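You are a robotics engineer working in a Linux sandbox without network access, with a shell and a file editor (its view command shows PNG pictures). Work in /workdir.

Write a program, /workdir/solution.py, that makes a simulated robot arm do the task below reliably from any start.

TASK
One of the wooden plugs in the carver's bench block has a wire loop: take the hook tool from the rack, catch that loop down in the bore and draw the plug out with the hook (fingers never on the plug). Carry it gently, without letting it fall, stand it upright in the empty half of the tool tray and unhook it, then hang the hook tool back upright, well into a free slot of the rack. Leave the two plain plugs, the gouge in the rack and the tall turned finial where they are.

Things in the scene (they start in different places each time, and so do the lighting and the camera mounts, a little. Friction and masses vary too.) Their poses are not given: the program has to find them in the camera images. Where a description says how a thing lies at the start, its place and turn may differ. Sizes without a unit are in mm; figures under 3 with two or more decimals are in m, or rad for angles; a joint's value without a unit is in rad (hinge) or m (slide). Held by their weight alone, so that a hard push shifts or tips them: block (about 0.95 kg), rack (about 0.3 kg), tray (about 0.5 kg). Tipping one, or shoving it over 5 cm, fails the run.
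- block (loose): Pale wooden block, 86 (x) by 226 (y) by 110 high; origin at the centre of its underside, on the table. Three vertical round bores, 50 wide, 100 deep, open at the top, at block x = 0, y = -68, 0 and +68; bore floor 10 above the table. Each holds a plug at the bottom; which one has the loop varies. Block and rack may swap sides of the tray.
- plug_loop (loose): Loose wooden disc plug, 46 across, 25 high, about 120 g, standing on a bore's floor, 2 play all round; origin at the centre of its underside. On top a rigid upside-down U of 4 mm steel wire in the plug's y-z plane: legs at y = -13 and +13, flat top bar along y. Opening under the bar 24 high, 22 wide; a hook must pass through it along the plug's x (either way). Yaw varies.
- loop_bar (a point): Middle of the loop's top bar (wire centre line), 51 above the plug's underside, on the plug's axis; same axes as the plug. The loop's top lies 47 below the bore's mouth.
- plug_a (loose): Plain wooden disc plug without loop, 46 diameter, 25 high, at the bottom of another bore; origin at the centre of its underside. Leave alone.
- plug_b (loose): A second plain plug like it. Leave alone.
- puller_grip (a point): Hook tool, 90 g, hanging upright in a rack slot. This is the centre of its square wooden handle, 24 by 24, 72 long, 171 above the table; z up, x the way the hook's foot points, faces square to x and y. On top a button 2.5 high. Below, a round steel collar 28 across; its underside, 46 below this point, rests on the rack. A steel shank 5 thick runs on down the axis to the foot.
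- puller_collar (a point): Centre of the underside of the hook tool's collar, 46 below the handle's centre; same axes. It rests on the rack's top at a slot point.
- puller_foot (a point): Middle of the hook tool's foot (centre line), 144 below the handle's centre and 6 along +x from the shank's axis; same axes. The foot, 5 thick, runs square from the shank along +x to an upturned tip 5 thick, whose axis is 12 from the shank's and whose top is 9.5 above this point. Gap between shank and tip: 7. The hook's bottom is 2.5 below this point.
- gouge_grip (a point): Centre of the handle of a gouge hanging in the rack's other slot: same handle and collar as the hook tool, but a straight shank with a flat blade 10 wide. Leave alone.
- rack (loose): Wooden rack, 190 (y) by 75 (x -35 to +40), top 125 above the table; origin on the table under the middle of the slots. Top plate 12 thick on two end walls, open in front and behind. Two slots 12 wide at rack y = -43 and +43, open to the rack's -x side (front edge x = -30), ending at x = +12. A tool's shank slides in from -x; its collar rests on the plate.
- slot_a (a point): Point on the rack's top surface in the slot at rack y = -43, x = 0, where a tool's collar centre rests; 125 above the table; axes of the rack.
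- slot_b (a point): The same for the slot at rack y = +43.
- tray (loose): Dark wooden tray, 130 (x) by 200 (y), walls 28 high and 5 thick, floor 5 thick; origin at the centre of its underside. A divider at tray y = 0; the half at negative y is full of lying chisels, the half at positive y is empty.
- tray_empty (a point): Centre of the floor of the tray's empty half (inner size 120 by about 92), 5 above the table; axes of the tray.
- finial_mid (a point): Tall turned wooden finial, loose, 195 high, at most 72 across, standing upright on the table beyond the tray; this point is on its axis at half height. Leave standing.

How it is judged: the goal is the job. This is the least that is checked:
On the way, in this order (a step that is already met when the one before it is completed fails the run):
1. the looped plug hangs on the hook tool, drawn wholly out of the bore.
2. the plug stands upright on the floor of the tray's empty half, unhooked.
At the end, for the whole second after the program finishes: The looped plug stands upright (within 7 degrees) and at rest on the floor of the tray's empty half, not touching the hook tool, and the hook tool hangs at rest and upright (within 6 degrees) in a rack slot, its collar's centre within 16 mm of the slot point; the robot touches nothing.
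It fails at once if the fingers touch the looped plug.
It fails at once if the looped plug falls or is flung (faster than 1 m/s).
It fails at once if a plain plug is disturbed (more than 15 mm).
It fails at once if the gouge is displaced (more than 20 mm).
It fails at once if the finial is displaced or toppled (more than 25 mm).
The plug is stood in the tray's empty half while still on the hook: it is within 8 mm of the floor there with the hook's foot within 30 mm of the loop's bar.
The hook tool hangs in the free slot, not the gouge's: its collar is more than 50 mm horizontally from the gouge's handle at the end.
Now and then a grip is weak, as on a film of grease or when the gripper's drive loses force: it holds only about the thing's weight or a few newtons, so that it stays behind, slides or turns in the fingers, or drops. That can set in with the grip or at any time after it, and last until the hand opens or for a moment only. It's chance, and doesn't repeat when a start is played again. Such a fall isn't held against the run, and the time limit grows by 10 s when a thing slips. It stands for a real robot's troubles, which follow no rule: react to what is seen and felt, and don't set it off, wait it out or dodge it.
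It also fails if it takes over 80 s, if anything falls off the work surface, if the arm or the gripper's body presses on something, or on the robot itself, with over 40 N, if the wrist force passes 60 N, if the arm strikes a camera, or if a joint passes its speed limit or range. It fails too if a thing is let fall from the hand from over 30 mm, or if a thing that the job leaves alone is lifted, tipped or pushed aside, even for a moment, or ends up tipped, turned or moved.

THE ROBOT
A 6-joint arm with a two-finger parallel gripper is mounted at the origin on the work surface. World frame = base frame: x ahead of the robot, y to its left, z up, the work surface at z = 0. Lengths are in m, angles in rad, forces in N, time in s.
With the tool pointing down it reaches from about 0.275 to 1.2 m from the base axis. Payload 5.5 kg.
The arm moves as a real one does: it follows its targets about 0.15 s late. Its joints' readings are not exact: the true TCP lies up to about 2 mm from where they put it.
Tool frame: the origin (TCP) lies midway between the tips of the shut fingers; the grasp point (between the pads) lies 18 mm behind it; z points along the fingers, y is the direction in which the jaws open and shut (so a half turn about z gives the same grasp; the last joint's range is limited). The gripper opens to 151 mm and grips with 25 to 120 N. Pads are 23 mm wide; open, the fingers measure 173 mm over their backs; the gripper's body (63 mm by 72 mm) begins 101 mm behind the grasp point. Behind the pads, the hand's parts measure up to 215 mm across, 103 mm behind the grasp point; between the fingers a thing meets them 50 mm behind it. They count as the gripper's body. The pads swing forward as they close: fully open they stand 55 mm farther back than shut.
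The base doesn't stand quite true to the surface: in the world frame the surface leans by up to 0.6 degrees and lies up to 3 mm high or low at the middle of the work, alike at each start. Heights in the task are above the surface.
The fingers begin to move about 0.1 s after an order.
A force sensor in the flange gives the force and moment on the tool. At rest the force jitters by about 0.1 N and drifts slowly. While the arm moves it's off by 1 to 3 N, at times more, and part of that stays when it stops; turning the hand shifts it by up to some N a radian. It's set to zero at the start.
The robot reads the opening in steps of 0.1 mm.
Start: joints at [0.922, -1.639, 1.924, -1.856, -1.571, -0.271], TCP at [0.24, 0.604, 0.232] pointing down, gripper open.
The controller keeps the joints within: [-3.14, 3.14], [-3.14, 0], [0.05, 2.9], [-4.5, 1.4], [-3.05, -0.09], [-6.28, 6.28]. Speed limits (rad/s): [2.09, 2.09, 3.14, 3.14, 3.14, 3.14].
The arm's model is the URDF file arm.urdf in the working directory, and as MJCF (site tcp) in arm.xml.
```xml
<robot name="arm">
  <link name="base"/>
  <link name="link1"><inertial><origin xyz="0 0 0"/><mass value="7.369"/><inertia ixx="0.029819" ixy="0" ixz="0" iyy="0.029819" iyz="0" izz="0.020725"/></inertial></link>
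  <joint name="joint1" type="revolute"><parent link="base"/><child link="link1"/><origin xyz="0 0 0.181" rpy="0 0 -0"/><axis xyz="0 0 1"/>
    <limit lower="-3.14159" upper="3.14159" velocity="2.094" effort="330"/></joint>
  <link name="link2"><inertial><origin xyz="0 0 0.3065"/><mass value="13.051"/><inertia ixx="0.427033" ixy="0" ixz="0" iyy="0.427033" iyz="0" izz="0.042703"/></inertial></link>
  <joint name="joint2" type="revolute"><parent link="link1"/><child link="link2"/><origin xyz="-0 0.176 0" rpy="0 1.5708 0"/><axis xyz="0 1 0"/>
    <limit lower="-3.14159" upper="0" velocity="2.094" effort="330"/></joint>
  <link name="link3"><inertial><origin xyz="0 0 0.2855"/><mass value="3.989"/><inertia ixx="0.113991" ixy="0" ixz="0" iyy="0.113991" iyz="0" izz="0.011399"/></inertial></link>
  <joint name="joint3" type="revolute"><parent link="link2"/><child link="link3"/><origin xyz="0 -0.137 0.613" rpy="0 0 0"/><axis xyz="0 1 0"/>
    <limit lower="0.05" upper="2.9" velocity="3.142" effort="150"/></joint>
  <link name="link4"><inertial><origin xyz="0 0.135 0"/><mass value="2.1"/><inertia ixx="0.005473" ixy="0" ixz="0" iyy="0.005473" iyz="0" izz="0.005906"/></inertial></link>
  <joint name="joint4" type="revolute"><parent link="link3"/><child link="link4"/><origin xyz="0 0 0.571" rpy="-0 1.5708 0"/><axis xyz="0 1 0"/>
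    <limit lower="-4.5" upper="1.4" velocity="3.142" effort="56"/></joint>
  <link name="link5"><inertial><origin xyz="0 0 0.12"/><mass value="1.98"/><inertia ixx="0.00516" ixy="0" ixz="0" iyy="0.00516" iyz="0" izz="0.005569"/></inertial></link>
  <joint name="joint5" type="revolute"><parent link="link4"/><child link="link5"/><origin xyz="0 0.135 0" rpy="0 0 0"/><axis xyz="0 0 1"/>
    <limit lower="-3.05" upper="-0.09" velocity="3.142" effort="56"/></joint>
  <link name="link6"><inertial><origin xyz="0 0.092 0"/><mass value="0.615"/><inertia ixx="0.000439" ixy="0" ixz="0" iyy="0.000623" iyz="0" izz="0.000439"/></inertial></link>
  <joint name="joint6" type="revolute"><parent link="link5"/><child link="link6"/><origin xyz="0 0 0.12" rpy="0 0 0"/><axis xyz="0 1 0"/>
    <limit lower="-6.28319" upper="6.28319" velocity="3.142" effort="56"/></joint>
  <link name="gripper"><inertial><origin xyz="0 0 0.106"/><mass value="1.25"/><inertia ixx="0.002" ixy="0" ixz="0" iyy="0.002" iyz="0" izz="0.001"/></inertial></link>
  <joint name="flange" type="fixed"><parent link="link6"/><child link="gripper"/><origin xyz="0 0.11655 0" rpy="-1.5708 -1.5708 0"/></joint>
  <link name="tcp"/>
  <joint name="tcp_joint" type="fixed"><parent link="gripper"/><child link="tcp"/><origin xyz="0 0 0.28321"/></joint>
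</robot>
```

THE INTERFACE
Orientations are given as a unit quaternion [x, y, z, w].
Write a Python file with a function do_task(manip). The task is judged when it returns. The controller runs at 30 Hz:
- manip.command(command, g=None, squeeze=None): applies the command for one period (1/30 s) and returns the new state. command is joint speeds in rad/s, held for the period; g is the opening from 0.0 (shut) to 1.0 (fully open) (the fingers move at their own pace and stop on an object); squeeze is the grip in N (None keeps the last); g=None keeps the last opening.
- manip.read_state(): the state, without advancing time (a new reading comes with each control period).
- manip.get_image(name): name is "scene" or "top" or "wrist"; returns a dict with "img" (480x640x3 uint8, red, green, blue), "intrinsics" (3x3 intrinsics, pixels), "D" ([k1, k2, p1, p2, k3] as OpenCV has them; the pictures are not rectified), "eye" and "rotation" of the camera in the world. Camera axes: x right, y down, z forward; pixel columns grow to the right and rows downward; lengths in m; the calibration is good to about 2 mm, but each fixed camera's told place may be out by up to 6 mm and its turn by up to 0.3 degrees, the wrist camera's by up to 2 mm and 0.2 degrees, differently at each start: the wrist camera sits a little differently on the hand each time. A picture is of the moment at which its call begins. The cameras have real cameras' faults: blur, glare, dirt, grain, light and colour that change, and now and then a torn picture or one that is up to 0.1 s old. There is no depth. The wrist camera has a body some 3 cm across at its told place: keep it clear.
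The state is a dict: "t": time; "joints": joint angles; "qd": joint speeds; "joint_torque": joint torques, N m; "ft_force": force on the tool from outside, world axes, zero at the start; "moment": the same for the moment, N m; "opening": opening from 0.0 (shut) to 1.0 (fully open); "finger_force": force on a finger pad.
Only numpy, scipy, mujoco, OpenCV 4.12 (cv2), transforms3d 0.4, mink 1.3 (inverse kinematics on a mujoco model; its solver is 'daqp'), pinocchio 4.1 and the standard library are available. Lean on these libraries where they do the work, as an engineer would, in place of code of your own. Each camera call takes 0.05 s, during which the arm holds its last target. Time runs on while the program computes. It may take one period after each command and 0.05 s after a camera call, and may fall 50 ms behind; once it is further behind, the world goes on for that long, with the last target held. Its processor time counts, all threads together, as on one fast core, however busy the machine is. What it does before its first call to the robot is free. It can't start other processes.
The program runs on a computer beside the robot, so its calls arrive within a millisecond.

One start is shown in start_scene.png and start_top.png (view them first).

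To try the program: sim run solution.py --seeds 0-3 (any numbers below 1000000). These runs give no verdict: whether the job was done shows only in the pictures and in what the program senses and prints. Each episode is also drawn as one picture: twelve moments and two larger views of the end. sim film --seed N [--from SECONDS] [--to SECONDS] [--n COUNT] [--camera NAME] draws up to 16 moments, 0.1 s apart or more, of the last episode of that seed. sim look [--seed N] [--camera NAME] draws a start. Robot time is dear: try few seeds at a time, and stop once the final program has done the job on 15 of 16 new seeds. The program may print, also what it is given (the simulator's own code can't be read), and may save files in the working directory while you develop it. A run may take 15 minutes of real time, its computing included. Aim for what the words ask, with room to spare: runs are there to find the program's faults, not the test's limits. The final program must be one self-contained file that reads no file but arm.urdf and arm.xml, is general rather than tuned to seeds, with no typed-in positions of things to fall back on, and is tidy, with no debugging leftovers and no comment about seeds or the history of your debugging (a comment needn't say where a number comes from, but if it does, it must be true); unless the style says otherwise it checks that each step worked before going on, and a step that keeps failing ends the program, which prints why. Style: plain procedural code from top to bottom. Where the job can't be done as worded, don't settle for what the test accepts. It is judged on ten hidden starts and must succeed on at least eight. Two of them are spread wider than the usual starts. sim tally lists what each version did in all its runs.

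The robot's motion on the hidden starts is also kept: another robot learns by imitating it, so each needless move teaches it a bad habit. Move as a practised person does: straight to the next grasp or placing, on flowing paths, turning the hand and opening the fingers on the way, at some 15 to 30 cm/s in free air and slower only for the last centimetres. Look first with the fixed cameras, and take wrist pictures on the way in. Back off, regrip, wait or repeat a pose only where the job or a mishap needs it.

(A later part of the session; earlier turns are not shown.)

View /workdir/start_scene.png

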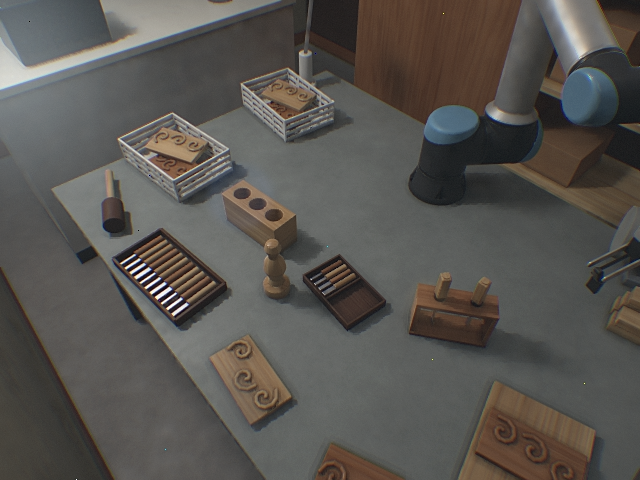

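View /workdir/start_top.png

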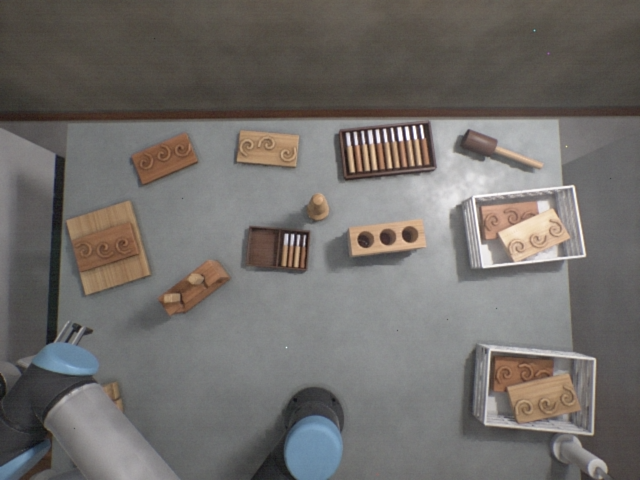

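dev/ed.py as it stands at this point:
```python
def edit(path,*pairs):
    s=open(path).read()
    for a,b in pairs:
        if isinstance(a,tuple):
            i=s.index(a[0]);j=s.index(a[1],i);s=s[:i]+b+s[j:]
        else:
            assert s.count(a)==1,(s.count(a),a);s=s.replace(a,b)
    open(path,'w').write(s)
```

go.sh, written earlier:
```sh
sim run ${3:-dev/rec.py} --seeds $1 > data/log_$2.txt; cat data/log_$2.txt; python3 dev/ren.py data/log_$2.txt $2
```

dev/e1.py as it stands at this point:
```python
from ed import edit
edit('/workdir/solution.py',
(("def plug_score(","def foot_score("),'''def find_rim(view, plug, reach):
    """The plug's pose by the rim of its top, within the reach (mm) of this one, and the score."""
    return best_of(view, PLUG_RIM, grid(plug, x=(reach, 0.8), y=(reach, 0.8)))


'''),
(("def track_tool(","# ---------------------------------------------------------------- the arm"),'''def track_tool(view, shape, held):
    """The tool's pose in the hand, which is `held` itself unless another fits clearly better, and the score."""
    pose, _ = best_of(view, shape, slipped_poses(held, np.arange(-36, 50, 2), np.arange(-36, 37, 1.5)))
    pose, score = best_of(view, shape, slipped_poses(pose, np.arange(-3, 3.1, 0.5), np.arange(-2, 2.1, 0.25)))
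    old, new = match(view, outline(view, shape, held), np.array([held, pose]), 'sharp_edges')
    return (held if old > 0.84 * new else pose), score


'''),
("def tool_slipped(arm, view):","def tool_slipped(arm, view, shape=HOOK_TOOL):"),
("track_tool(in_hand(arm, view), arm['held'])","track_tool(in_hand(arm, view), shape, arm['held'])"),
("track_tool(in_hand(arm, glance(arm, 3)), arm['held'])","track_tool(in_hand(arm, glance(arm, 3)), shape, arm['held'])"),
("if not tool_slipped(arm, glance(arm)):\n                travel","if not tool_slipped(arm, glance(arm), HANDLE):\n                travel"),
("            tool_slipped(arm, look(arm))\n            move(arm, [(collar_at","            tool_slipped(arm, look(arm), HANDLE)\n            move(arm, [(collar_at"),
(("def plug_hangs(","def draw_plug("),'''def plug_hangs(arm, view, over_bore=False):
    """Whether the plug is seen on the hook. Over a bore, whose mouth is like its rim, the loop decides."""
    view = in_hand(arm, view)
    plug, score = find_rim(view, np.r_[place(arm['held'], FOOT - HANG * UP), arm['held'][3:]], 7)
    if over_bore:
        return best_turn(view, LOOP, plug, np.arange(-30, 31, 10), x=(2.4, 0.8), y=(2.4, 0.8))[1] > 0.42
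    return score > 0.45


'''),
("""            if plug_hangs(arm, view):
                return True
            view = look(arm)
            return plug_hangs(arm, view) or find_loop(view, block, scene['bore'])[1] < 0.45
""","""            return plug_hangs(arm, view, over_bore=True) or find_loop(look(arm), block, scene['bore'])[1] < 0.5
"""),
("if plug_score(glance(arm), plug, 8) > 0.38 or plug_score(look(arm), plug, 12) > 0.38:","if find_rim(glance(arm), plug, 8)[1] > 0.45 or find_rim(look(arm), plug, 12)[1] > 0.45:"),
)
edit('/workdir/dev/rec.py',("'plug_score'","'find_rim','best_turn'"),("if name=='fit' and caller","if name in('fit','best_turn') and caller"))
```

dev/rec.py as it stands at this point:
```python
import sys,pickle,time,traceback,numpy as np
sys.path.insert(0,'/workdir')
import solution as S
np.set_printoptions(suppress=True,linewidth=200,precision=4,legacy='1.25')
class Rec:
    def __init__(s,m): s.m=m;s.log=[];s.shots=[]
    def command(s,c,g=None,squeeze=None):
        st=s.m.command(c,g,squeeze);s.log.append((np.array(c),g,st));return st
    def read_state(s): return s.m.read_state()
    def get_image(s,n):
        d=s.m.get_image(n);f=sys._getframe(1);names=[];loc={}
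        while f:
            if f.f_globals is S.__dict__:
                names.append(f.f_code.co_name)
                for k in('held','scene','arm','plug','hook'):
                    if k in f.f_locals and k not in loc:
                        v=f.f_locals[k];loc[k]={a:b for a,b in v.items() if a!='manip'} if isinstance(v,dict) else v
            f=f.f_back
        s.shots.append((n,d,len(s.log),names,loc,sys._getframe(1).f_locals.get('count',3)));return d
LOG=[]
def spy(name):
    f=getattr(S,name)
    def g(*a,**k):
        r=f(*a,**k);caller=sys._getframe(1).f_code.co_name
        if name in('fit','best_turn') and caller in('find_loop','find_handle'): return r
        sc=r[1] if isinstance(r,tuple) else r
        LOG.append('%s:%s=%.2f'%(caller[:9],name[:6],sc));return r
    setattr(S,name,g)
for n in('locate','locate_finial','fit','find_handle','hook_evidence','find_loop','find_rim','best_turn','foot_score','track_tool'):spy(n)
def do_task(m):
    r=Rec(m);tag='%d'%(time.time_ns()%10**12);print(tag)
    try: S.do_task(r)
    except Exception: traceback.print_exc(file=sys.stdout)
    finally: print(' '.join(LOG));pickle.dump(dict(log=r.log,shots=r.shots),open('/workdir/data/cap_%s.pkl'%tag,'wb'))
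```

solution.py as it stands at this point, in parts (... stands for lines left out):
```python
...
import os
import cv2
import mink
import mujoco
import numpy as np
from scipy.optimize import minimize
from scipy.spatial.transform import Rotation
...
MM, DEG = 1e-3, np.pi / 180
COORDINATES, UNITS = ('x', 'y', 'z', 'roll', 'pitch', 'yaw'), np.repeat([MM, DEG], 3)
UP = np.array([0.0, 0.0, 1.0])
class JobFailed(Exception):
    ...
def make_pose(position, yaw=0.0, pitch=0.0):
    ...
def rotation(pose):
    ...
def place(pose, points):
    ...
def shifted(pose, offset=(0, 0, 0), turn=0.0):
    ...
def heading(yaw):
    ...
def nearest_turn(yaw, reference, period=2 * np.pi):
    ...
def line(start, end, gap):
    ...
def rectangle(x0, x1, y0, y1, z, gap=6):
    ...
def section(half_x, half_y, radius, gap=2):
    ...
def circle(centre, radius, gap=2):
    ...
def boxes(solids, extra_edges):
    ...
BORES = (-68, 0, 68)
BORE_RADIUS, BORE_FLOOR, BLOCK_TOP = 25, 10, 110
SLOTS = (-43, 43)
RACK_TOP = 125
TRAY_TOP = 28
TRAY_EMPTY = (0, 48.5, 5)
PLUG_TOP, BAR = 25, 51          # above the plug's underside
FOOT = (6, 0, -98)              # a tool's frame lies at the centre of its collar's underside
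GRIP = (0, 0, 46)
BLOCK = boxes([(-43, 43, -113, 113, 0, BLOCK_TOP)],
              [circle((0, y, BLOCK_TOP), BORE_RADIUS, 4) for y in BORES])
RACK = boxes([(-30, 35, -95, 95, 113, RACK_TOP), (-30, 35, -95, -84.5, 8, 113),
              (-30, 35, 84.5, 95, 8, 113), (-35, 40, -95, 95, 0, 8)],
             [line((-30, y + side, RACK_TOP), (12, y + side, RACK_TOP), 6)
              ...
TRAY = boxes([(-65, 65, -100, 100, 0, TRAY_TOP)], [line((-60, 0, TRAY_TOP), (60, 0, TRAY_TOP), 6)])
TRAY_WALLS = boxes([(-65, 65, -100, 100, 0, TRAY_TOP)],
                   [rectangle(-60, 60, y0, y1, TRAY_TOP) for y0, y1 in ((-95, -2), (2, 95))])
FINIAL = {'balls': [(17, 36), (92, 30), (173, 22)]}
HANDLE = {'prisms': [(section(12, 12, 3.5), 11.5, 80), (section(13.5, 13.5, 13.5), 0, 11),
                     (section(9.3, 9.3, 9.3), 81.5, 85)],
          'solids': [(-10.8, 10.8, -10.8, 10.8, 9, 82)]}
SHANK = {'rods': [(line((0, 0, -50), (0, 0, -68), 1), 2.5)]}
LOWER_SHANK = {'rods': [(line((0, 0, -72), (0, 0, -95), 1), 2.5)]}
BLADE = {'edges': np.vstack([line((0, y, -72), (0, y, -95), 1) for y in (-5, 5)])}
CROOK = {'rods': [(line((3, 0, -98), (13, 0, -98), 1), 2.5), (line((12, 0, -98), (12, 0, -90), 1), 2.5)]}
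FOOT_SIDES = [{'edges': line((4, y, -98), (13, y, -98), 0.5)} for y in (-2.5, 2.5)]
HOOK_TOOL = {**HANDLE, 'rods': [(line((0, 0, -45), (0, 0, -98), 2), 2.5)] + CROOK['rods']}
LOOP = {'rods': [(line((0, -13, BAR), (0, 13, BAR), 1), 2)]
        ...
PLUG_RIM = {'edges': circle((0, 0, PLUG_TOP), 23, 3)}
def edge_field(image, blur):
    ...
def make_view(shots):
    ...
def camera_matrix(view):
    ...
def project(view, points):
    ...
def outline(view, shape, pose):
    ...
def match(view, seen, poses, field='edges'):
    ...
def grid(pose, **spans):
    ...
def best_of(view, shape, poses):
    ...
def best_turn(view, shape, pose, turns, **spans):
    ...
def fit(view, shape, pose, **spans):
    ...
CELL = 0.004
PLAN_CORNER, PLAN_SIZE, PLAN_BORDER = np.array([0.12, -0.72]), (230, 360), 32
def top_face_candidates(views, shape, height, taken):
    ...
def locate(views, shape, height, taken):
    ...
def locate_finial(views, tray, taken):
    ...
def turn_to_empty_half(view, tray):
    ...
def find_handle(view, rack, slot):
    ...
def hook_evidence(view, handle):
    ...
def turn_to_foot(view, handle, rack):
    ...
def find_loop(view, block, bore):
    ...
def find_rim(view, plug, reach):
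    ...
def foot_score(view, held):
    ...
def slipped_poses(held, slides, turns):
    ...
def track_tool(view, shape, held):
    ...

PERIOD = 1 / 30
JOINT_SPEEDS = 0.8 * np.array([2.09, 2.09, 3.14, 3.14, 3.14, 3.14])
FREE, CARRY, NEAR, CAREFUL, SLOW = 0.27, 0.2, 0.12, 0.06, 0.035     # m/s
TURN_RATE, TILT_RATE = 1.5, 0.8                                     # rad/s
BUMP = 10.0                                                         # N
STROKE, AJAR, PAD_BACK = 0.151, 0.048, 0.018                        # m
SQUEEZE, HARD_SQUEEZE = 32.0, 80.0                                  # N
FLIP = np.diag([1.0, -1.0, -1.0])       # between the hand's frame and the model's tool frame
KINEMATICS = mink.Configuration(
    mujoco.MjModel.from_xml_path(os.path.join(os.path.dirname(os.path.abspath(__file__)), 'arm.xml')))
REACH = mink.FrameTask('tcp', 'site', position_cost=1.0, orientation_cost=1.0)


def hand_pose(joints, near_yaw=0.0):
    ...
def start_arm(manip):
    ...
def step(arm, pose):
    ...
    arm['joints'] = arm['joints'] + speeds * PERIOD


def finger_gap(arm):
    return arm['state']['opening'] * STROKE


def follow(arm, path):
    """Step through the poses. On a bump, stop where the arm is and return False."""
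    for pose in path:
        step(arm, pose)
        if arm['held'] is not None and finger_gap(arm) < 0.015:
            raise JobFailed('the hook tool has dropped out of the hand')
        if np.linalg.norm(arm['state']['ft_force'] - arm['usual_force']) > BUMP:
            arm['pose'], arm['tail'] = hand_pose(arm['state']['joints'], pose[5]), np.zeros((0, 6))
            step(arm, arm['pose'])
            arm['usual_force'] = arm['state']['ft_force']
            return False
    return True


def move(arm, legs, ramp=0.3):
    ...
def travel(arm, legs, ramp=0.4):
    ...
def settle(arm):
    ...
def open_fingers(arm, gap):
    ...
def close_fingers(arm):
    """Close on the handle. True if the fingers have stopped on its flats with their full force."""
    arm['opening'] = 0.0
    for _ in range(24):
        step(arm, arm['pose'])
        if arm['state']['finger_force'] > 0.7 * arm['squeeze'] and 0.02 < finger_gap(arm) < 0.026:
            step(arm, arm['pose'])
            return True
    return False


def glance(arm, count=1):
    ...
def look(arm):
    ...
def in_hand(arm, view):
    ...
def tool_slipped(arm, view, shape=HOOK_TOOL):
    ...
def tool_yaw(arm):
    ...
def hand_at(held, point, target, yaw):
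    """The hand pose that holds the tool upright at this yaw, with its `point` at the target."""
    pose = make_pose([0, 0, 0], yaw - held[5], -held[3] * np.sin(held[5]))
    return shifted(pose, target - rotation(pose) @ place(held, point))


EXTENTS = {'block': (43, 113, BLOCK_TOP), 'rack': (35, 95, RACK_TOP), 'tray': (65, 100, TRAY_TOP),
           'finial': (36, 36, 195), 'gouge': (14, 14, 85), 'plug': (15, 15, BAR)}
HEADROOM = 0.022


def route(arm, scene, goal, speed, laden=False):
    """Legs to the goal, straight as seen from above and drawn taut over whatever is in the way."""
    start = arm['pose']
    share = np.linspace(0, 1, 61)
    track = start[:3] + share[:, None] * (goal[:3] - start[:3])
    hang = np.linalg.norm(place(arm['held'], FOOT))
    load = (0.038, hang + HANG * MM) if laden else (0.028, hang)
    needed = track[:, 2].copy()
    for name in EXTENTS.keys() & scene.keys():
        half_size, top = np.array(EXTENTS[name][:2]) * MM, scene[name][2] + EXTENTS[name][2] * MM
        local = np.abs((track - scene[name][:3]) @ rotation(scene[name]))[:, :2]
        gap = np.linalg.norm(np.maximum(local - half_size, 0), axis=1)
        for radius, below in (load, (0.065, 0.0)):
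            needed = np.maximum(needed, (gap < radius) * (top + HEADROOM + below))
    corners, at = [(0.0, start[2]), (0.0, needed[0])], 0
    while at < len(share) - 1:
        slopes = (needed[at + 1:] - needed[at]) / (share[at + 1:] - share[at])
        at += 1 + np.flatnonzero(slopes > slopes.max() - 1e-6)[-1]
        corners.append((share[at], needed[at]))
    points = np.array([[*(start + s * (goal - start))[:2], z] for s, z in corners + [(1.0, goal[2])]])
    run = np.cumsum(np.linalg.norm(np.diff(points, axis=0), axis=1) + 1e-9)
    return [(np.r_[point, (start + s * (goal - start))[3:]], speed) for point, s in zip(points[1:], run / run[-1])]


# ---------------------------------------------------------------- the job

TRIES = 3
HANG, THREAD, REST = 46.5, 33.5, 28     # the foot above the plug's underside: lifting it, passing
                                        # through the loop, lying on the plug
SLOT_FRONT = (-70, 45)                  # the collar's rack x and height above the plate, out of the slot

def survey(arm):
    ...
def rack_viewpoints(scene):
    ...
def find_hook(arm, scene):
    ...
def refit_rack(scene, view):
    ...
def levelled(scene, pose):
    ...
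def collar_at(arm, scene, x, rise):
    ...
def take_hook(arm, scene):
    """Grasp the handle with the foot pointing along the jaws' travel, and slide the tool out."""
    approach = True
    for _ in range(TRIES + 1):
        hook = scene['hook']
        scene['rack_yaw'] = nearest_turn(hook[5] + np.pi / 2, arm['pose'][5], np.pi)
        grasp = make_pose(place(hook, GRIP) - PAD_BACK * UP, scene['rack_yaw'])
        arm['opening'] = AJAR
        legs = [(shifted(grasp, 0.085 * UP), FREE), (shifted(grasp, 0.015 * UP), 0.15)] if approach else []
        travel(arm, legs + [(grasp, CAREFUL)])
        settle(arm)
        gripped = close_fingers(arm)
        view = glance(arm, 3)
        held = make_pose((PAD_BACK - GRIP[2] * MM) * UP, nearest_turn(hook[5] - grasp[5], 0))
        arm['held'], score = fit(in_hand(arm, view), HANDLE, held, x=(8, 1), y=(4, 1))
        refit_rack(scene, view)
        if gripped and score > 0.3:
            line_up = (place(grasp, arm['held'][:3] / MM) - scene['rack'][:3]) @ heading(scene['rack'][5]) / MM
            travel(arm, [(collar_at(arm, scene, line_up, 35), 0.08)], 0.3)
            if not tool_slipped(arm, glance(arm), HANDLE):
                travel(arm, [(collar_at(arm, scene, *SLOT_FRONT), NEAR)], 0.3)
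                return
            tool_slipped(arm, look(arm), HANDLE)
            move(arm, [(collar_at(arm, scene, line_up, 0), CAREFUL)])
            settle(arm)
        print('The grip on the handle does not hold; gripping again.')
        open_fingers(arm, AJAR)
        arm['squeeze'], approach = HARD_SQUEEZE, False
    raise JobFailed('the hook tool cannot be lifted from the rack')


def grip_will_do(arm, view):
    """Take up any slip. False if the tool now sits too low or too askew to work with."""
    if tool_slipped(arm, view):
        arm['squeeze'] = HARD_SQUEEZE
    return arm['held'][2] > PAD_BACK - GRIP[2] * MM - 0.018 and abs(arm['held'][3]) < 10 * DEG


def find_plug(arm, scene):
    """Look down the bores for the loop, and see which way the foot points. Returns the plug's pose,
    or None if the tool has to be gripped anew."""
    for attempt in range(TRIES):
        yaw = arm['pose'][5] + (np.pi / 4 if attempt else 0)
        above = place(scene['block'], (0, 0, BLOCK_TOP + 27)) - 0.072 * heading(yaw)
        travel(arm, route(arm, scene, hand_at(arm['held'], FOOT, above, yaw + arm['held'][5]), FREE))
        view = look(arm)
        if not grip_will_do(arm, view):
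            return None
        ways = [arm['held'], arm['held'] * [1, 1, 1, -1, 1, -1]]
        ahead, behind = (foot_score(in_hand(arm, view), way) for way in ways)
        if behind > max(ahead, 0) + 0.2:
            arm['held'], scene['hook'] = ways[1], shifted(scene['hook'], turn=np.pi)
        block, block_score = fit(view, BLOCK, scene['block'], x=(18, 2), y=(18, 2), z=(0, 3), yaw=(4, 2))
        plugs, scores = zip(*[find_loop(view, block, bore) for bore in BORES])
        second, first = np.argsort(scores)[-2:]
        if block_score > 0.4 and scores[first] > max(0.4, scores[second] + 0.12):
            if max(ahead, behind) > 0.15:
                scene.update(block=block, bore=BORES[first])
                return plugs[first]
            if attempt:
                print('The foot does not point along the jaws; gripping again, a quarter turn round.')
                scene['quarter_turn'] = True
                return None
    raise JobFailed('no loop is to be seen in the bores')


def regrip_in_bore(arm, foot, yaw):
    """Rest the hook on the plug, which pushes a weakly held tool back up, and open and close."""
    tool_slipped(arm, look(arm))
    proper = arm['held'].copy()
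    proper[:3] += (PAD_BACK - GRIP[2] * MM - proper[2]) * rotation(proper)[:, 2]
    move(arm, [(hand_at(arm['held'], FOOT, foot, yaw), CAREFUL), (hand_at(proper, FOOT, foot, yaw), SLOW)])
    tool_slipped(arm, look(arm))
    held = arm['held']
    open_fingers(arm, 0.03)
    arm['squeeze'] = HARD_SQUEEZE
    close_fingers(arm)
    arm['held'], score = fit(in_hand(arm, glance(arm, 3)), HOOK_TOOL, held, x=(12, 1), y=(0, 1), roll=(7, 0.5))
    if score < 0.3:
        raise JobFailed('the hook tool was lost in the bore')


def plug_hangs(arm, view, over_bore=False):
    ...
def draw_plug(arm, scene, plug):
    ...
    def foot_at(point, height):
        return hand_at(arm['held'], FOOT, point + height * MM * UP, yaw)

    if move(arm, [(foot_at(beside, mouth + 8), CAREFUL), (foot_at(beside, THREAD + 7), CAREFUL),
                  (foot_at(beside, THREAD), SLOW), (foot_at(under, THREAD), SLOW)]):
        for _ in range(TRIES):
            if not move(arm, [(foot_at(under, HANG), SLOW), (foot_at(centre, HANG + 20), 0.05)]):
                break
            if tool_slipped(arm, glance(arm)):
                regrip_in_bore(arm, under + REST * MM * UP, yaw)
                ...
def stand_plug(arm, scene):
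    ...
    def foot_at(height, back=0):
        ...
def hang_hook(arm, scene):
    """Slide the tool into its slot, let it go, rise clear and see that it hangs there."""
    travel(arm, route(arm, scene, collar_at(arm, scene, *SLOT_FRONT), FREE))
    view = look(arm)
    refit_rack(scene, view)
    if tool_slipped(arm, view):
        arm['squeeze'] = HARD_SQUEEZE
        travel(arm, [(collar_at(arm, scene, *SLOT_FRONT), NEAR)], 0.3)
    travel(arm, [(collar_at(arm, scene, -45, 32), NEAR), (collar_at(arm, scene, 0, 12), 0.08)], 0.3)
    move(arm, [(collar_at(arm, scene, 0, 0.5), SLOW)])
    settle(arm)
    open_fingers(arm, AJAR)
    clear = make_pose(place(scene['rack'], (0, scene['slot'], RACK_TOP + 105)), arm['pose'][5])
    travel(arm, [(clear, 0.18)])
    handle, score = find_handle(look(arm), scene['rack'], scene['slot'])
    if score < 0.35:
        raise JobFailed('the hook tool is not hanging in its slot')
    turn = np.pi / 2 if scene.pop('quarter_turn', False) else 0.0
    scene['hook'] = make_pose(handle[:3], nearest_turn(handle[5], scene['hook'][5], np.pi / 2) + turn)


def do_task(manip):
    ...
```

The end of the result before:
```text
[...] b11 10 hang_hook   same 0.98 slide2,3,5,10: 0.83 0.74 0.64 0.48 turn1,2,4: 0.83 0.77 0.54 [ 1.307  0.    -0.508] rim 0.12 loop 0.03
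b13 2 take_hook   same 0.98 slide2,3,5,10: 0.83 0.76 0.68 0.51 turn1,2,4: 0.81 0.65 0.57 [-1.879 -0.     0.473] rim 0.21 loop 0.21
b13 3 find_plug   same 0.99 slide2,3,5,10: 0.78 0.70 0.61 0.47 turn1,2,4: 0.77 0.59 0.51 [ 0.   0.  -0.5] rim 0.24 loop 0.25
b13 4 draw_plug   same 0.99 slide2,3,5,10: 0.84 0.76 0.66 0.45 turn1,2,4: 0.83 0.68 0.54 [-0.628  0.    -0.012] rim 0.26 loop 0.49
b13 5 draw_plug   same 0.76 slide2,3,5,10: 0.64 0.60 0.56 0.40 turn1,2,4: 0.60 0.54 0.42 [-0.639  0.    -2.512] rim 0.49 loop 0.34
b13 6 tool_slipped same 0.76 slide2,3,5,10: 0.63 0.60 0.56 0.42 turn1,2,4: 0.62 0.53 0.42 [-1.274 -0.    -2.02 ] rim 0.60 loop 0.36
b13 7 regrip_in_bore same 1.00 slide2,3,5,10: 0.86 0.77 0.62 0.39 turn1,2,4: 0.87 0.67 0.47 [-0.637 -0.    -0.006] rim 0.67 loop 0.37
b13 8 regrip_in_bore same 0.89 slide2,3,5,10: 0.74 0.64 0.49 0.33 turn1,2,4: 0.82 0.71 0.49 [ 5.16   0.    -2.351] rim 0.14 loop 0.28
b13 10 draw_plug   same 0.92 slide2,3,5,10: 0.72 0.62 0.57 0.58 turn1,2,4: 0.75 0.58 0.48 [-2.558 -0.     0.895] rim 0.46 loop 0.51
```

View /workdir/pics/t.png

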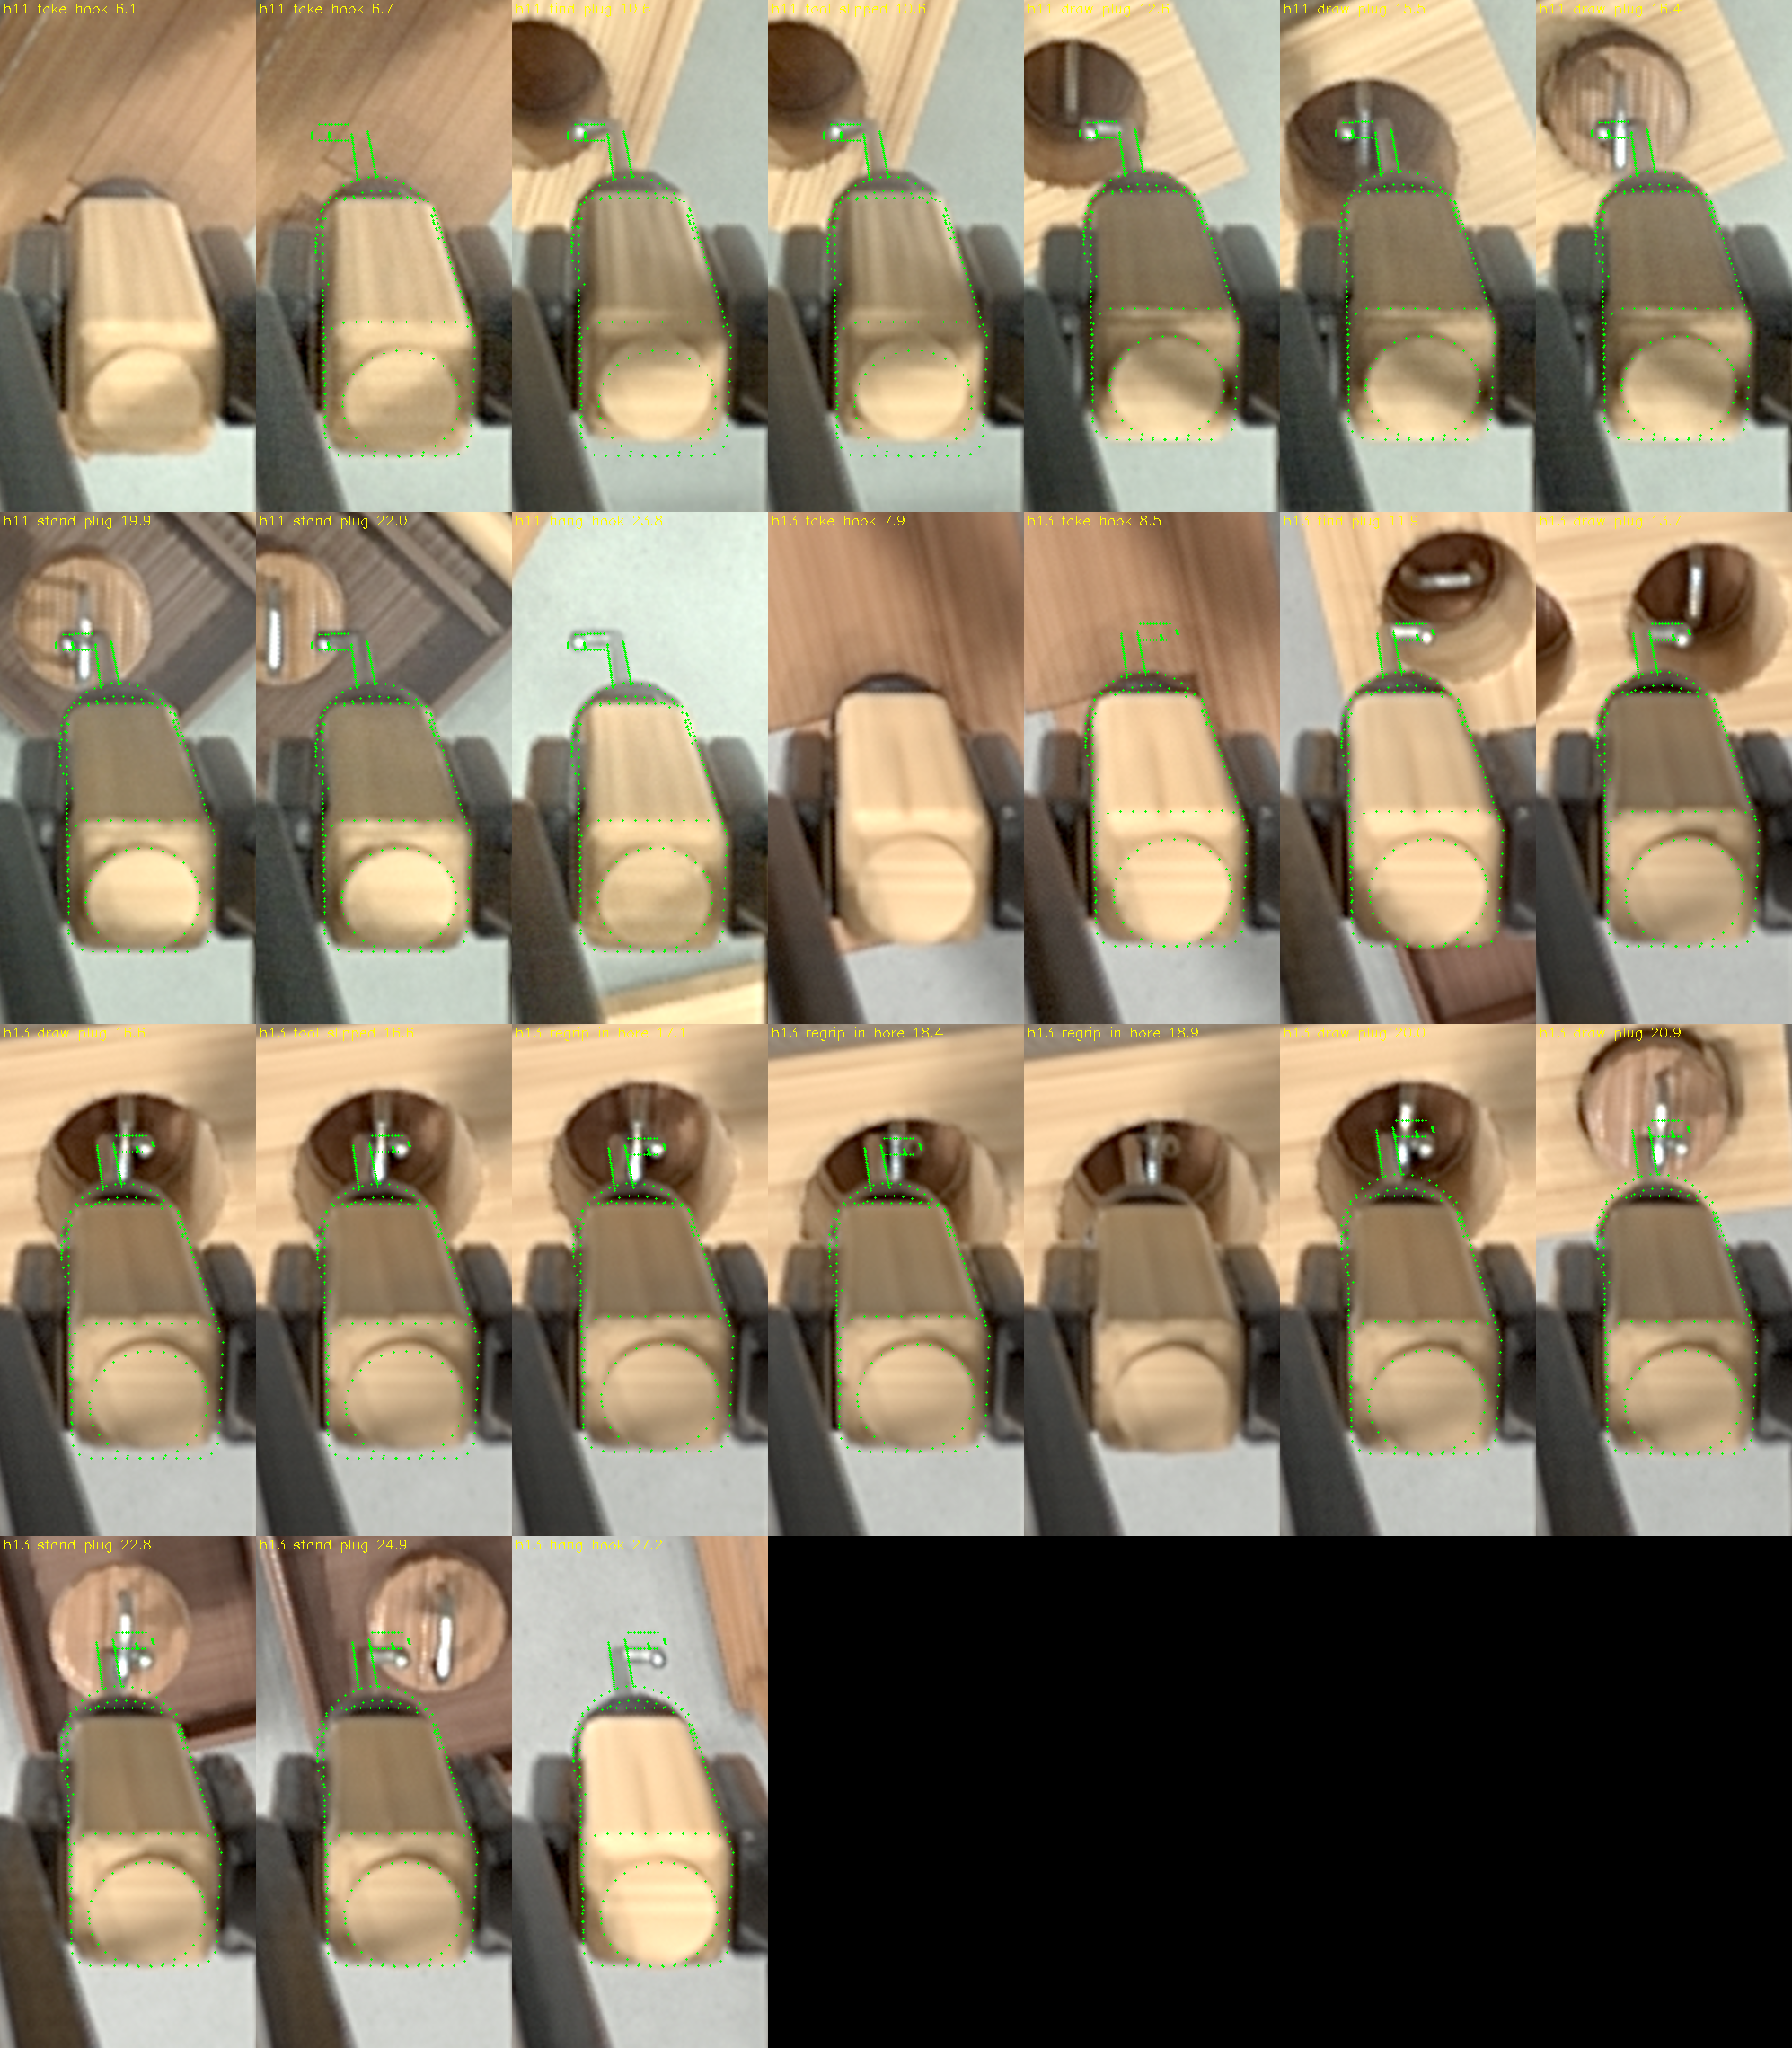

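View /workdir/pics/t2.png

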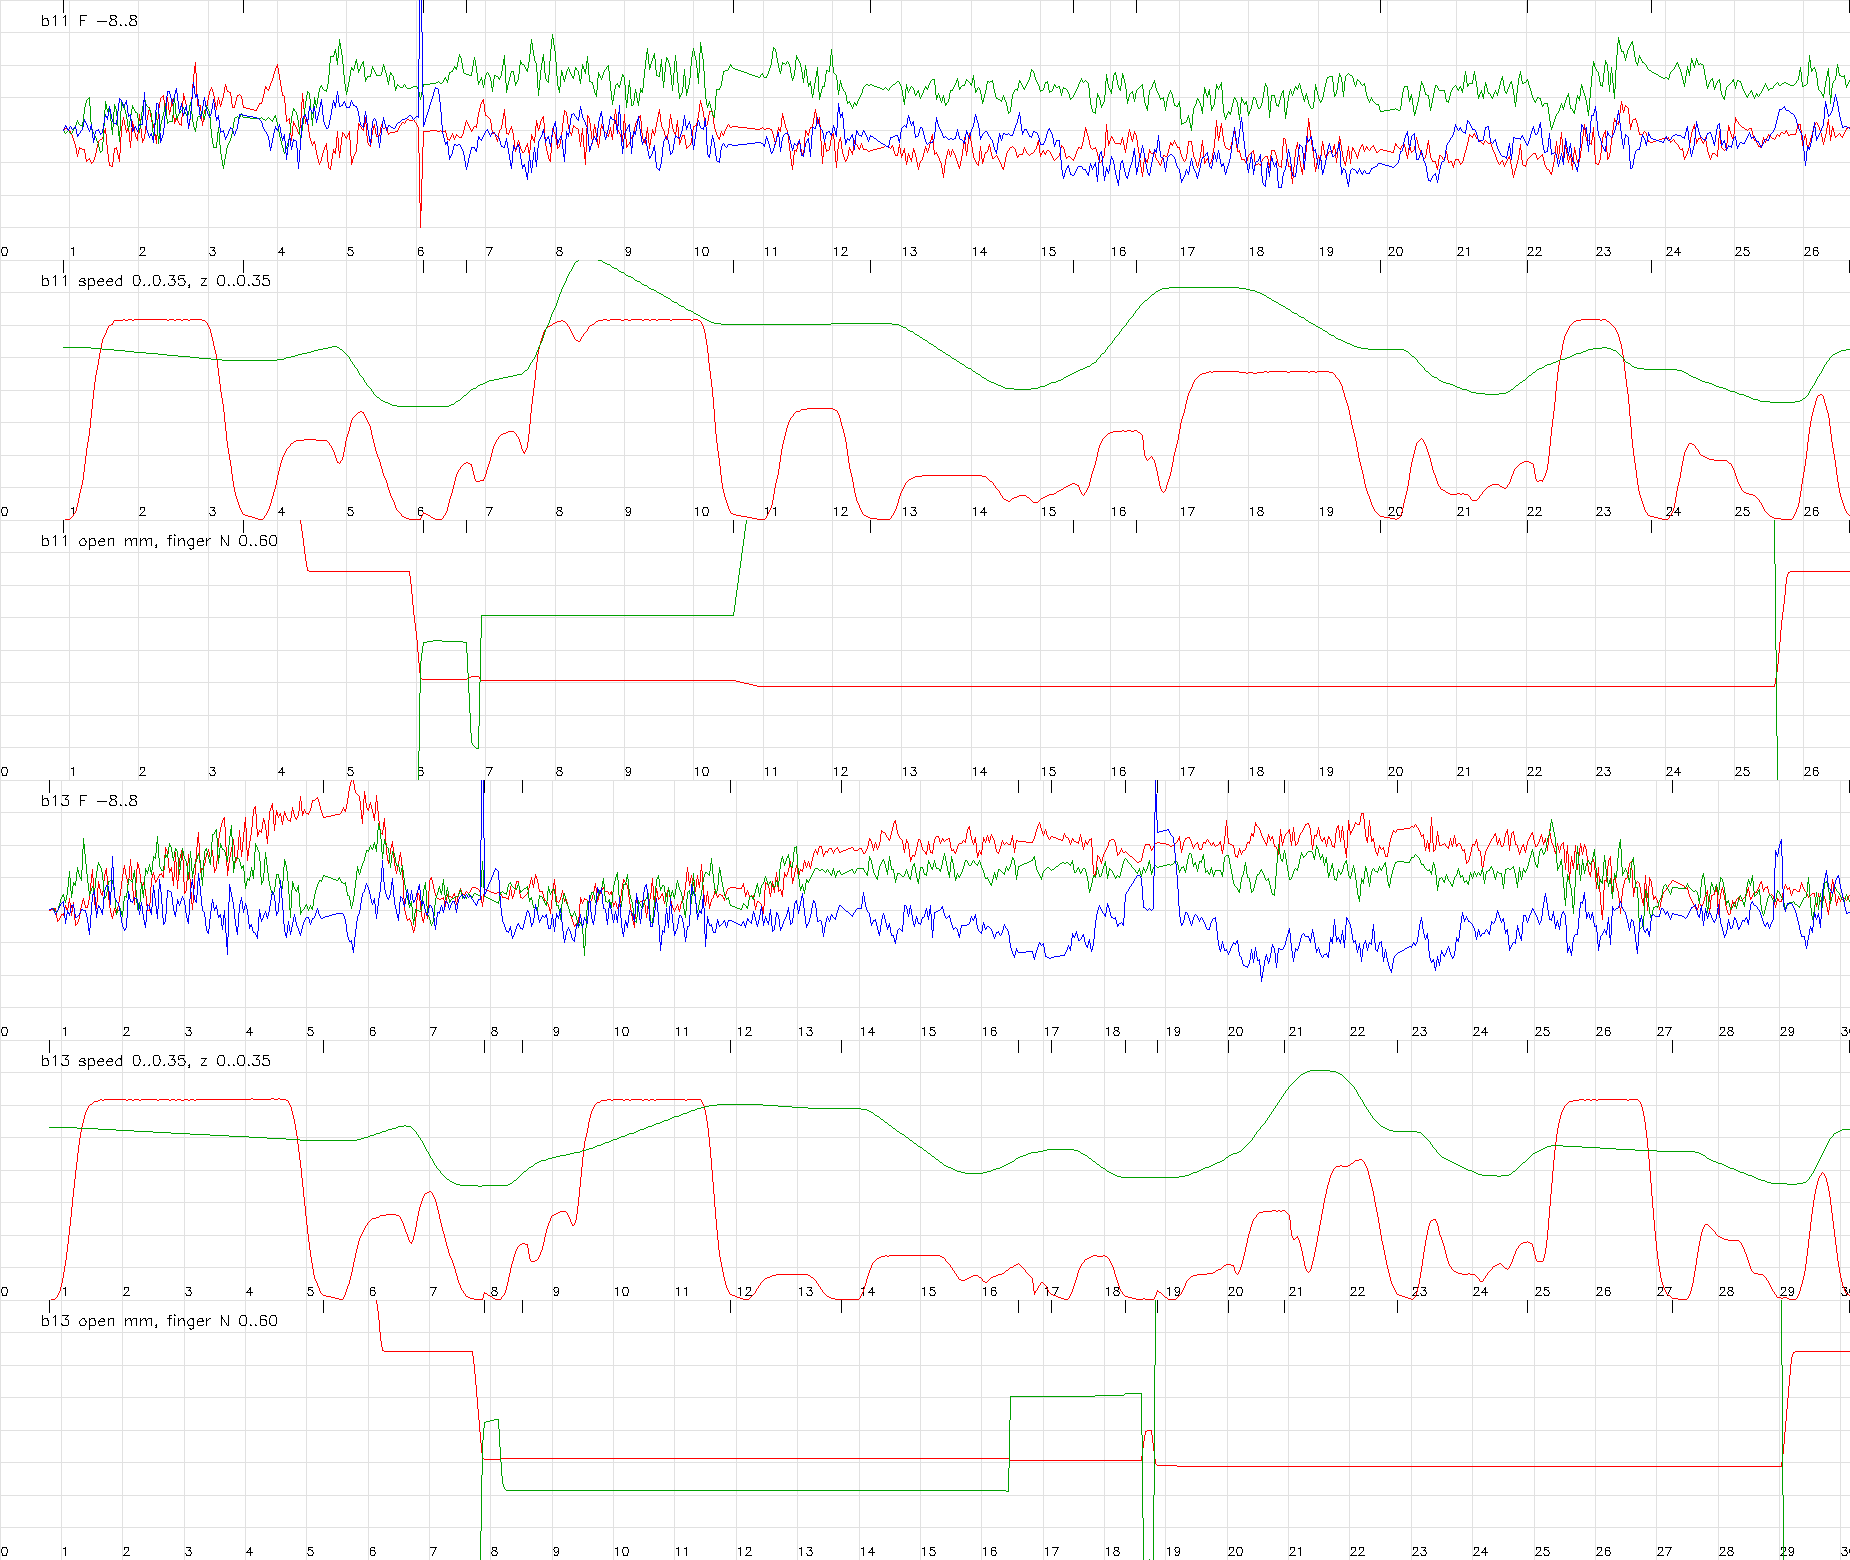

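```bash
cd /workdir; cat > dev/e2.py <<'E'
from ed import edit
edit('/workdir/solution.py',
("SQUEEZE, HARD_SQUEEZE = 32.0, 80.0 ","SQUEEZE, HARD_SQUEEZE = 32.0, 90.0 "),
('''def follow(arm, path):
    """Step through the poses. On a bump, stop where the arm is and return False."""''','''def grip_is_weak(arm):
    return arm['state']['finger_force'] < 0.7 * SQUEEZE


def follow(arm, path):
    """Step through the poses, squeezing harder if the grip weakens. On a bump, stop where the arm is
    and return False."""'''),
('''            raise JobFailed('the hook tool has dropped out of the hand')
''','''            raise JobFailed('the hook tool has dropped out of the hand')
        if arm['held'] is not None and grip_is_weak(arm):
            arm['squeeze'] = HARD_SQUEEZE
'''),
('''    """Close on the handle. True if the fingers have stopped on its flats with their full force."""''','''    """Close on the handle. True if the fingers have stopped on its flats and press on them."""'''),
("if arm['state']['finger_force'] > 0.7 * arm['squeeze'] and 0.02 < finger_gap(arm) < 0.026:","if not grip_is_weak(arm) and 0.018 < finger_gap(arm) < 0.026:"),
(("def route(","# ---------------------------------------------------------------- the job"),'''def taut_over(scene, track, hang, radius):
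    """The track, raised like a taut string over whatever is in the way of the fingers or of the load,
    which has this radius and hangs this far below the TCP."""
    needed = track[:, 2].copy()
    for name in EXTENTS.keys() & scene.keys():
        half_size, top = np.array(EXTENTS[name][:2]) * MM, scene[name][2] + EXTENTS[name][2] * MM
        local = np.abs((track - scene[name][:3]) @ rotation(scene[name]))[:, :2]
        gap = np.linalg.norm(np.maximum(local - half_size, 0), axis=1)
        for reach, below in ((radius, hang), (FINGERS_RADIUS, 0.0)):
            needed = np.maximum(needed, (gap < reach) * (top + HEADROOM + below))
    run = np.r_[0, np.cumsum(np.linalg.norm(np.diff(track[:, :2], axis=0), axis=1) + 1e-6)]
    corners = [0]
    while corners[-1] < len(track) - 1:
        at = corners[-1]
        slopes = (needed[at + 1:] - needed[at]) / (run[at + 1:] - run[at])
        corners.append(at + 1 + np.flatnonzero(slopes > slopes.max() - 1e-4)[-1])
    return np.vstack([track[0], np.c_[track[:, :2], np.interp(run, run[corners], needed[corners])], track[-1]])


def route(arm, scene, goal, speed, laden=False):
    """Legs of the shortest clear way to the goal, straight or bowed sideways, turning on the way."""
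    start, span = arm['pose'], goal - arm['pose']
    hang = np.linalg.norm(place(arm['held'], FOOT))
    load = (hang + HANG * MM, 0.04) if laden else (hang, 0.03)
    share = np.linspace(0, 1, 61)[:, None]
    side = heading(np.arctan2(span[1], span[0]) + np.pi / 2)
    bows = [0 * share] + [size * share ** a * (1 - share) ** (3 - a) for a in (1, 2) for size in (-0.6, -0.3, 0.3, 0.6)]
    tracks = [start[:3] + share * span[:3] + bow * side for bow in bows]
    tracks = tracks[:1] + [track for track in tracks[1:] if np.linalg.norm(track[:, :2], axis=1).min() > 0.32]
    ways = [taut_over(scene, track, *load) for track in tracks]
    runs = [np.cumsum(np.linalg.norm(np.diff(way, axis=0), axis=1) + 1e-9) for way in ways]
    best = np.argmin([run[-1] for run in runs])
    return [(np.r_[point, start[3:] + span[3:] * done], speed)
            for point, done in zip(ways[best][1:], runs[best] / runs[best][-1])]


'''),
("HEADROOM = 0.022\n","HEADROOM, FINGERS_RADIUS = 0.022, 0.065\n"),
("            if not tool_slipped(arm, glance(arm), HANDLE):","            if not (tool_slipped(arm, glance(arm), HANDLE) or grip_is_weak(arm)):"),
("            if tool_slipped(arm, glance(arm)):\n                regrip","            if tool_slipped(arm, glance(arm)) or grip_is_weak(arm):\n                regrip"),
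("        if behind > max(ahead, 0) + 0.2:","        if ahead < 0.15 and behind > 0.3:"),
("""    arm['held'], score = fit(in_hand(arm, glance(arm, 3)), HOOK_TOOL, held, x=(12, 1), y=(0, 1), roll=(7, 0.5))
""","""    arm['held'], score = fit(in_hand(arm, glance(arm, 3)), HANDLE, held, x=(12, 1), y=(0, 1), roll=(7, 0.5))
"""),
("""    if tool_slipped(arm, view):
        arm['squeeze'] = HARD_SQUEEZE
        travel(arm, [(collar_at(arm, scene, *SLOT_FRONT), NEAR)], 0.3)
    travel(arm, [(collar_at(arm, scene, -45, 32), NEAR), (collar_at(arm, scene, 0, 12), 0.08)], 0.3)
""","""    grip_will_do(arm, view)
    arm['held'], _ = fit(in_hand(arm, view), HOOK_TOOL, arm['held'], x=(3, 0.5), roll=(2, 0.25))
    travel(arm, [(collar_at(arm, scene, -50, 34), NEAR), (collar_at(arm, scene, 0, 12), 0.09)], 0.3)
"""),
)
edit('/workdir/dev/rec.py',("    finally: print(' '.join(LOG));","    finally: ff=[l[2]['finger_force'] for l in r.log if l[1]==0 and l[2]['opening']<.16];print('finger force',np.percentile(ff or [0],[0,2,50,100]).round(0));print(' '.join(LOG));"))
E
python3 dev/e2.py; bash dev/go.sh 14-21 c | grep -v survey:
```

```text
seed 14: ran (29.12 s, 0.88 s of it while the program computed)
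  peaks (forces smoothed over 0.04 s; joint_speed as a share of its limit): {'wrist_N': 3.84, 'joint_speed': 0.49}
  printed:
    10103242128
    Done: the plug stands in the tray and the hook tool hangs in the rack.
    finger force [26. 32. 32. 32.]
seed 15: ran (26.2 s, 0.52 s of it while the program computed)
  peaks (forces smoothed over 0.04 s; joint_speed as a share of its limit): {'wrist_N': 4.09, 'joint_speed': 0.42}
  printed:
    10102309564
    Done: the plug stands in the tray and the hook tool hangs in the rack.
    finger force [26. 32. 32. 32.]
seed 16: ran (27.97 s, 0.85 s of it while the program computed)
  peaks (forces smoothed over 0.04 s; joint_speed as a share of its limit): {'wrist_N': 3.53, 'joint_speed': 0.39}
  printed:
    10249630065
    Done: the plug stands in the tray and the hook tool hangs in the rack.
    finger force [26. 32. 32. 32.]
seed 17: ran (25.26 s, 0.54 s of it while the program computed)
  peaks (forces smoothed over 0.04 s; joint_speed as a share of its limit): {'wrist_N': 4.58, 'joint_speed': 0.51}
  printed:
    10174542270
    Done: the plug stands in the tray and the hook tool hangs in the rack.
    finger force [0. 0. 0. 0.]
seed 18: ran (32.05 s, 0.37 s of it while the program computed)
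  peaks (forces smoothed over 0.04 s; joint_speed as a share of its limit): {'wrist_N': 7.89, 'joint_speed': 0.54}
  printed:
    68786218292
    The tool has slipped: its foot moved 20 mm.
    The grip on the handle does not hold; gripping again.
    Done: the plug stands in the tray and the hook tool hangs in the rack.
    finger force [ 7. 12. 90. 92.]
seed 19: ran (27.72 s, 0.5 s of it while the program computed)
  peaks (forces smoothed over 0.04 s; joint_speed as a share of its limit): {'wrist_N': 4.68, 'joint_speed': 0.47}
  printed:
    73274850788
    Done: the plug stands in the tray and the hook tool hangs in the rack.
    finger force [26. 32. 32. 32.]
seed 20: ran (29.12 s, 0.68 s of it while the program computed)
  peaks (forces smoothed over 0.04 s; joint_speed as a share of its limit): {'wrist_N': 5.1, 'joint_speed': 0.53}
  printed:
    73911216268
    Done: the plug stands in the tray and the hook tool hangs in the rack.
    finger force [26. 32. 32. 32.]
seed 21: ran (25.81 s, 0.56 s of it while the program computed)
  peaks (forces smoothed over 0.04 s; joint_speed as a share of its limit): {'wrist_N': 4.84, 'joint_speed': 0.49}
  printed:
    78052610272
    Done: the plug stands in the tray and the hook tool hangs in the rack.
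    finger force [26. 32. 32. 32.]
seed 14 drawn, picture: /workdir/pics/film_52_14.png
seed 15 drawn, picture: /workdir/pics/film_52_15.png
seed 16 drawn, picture: /workdir/pics/film_52_16.png
seed 17 drawn, picture: /workdir/pics/film_52_17.png
seed 18 drawn, picture: /workdir/pics/film_52_18.png
seed 19 drawn, picture: /workdir/pics/film_52_19.png
seed 20 drawn, picture: /workdir/pics/film_52_20.png
seed 21 drawn, picture: /workdir/pics/film_52_21.png
8 run
```

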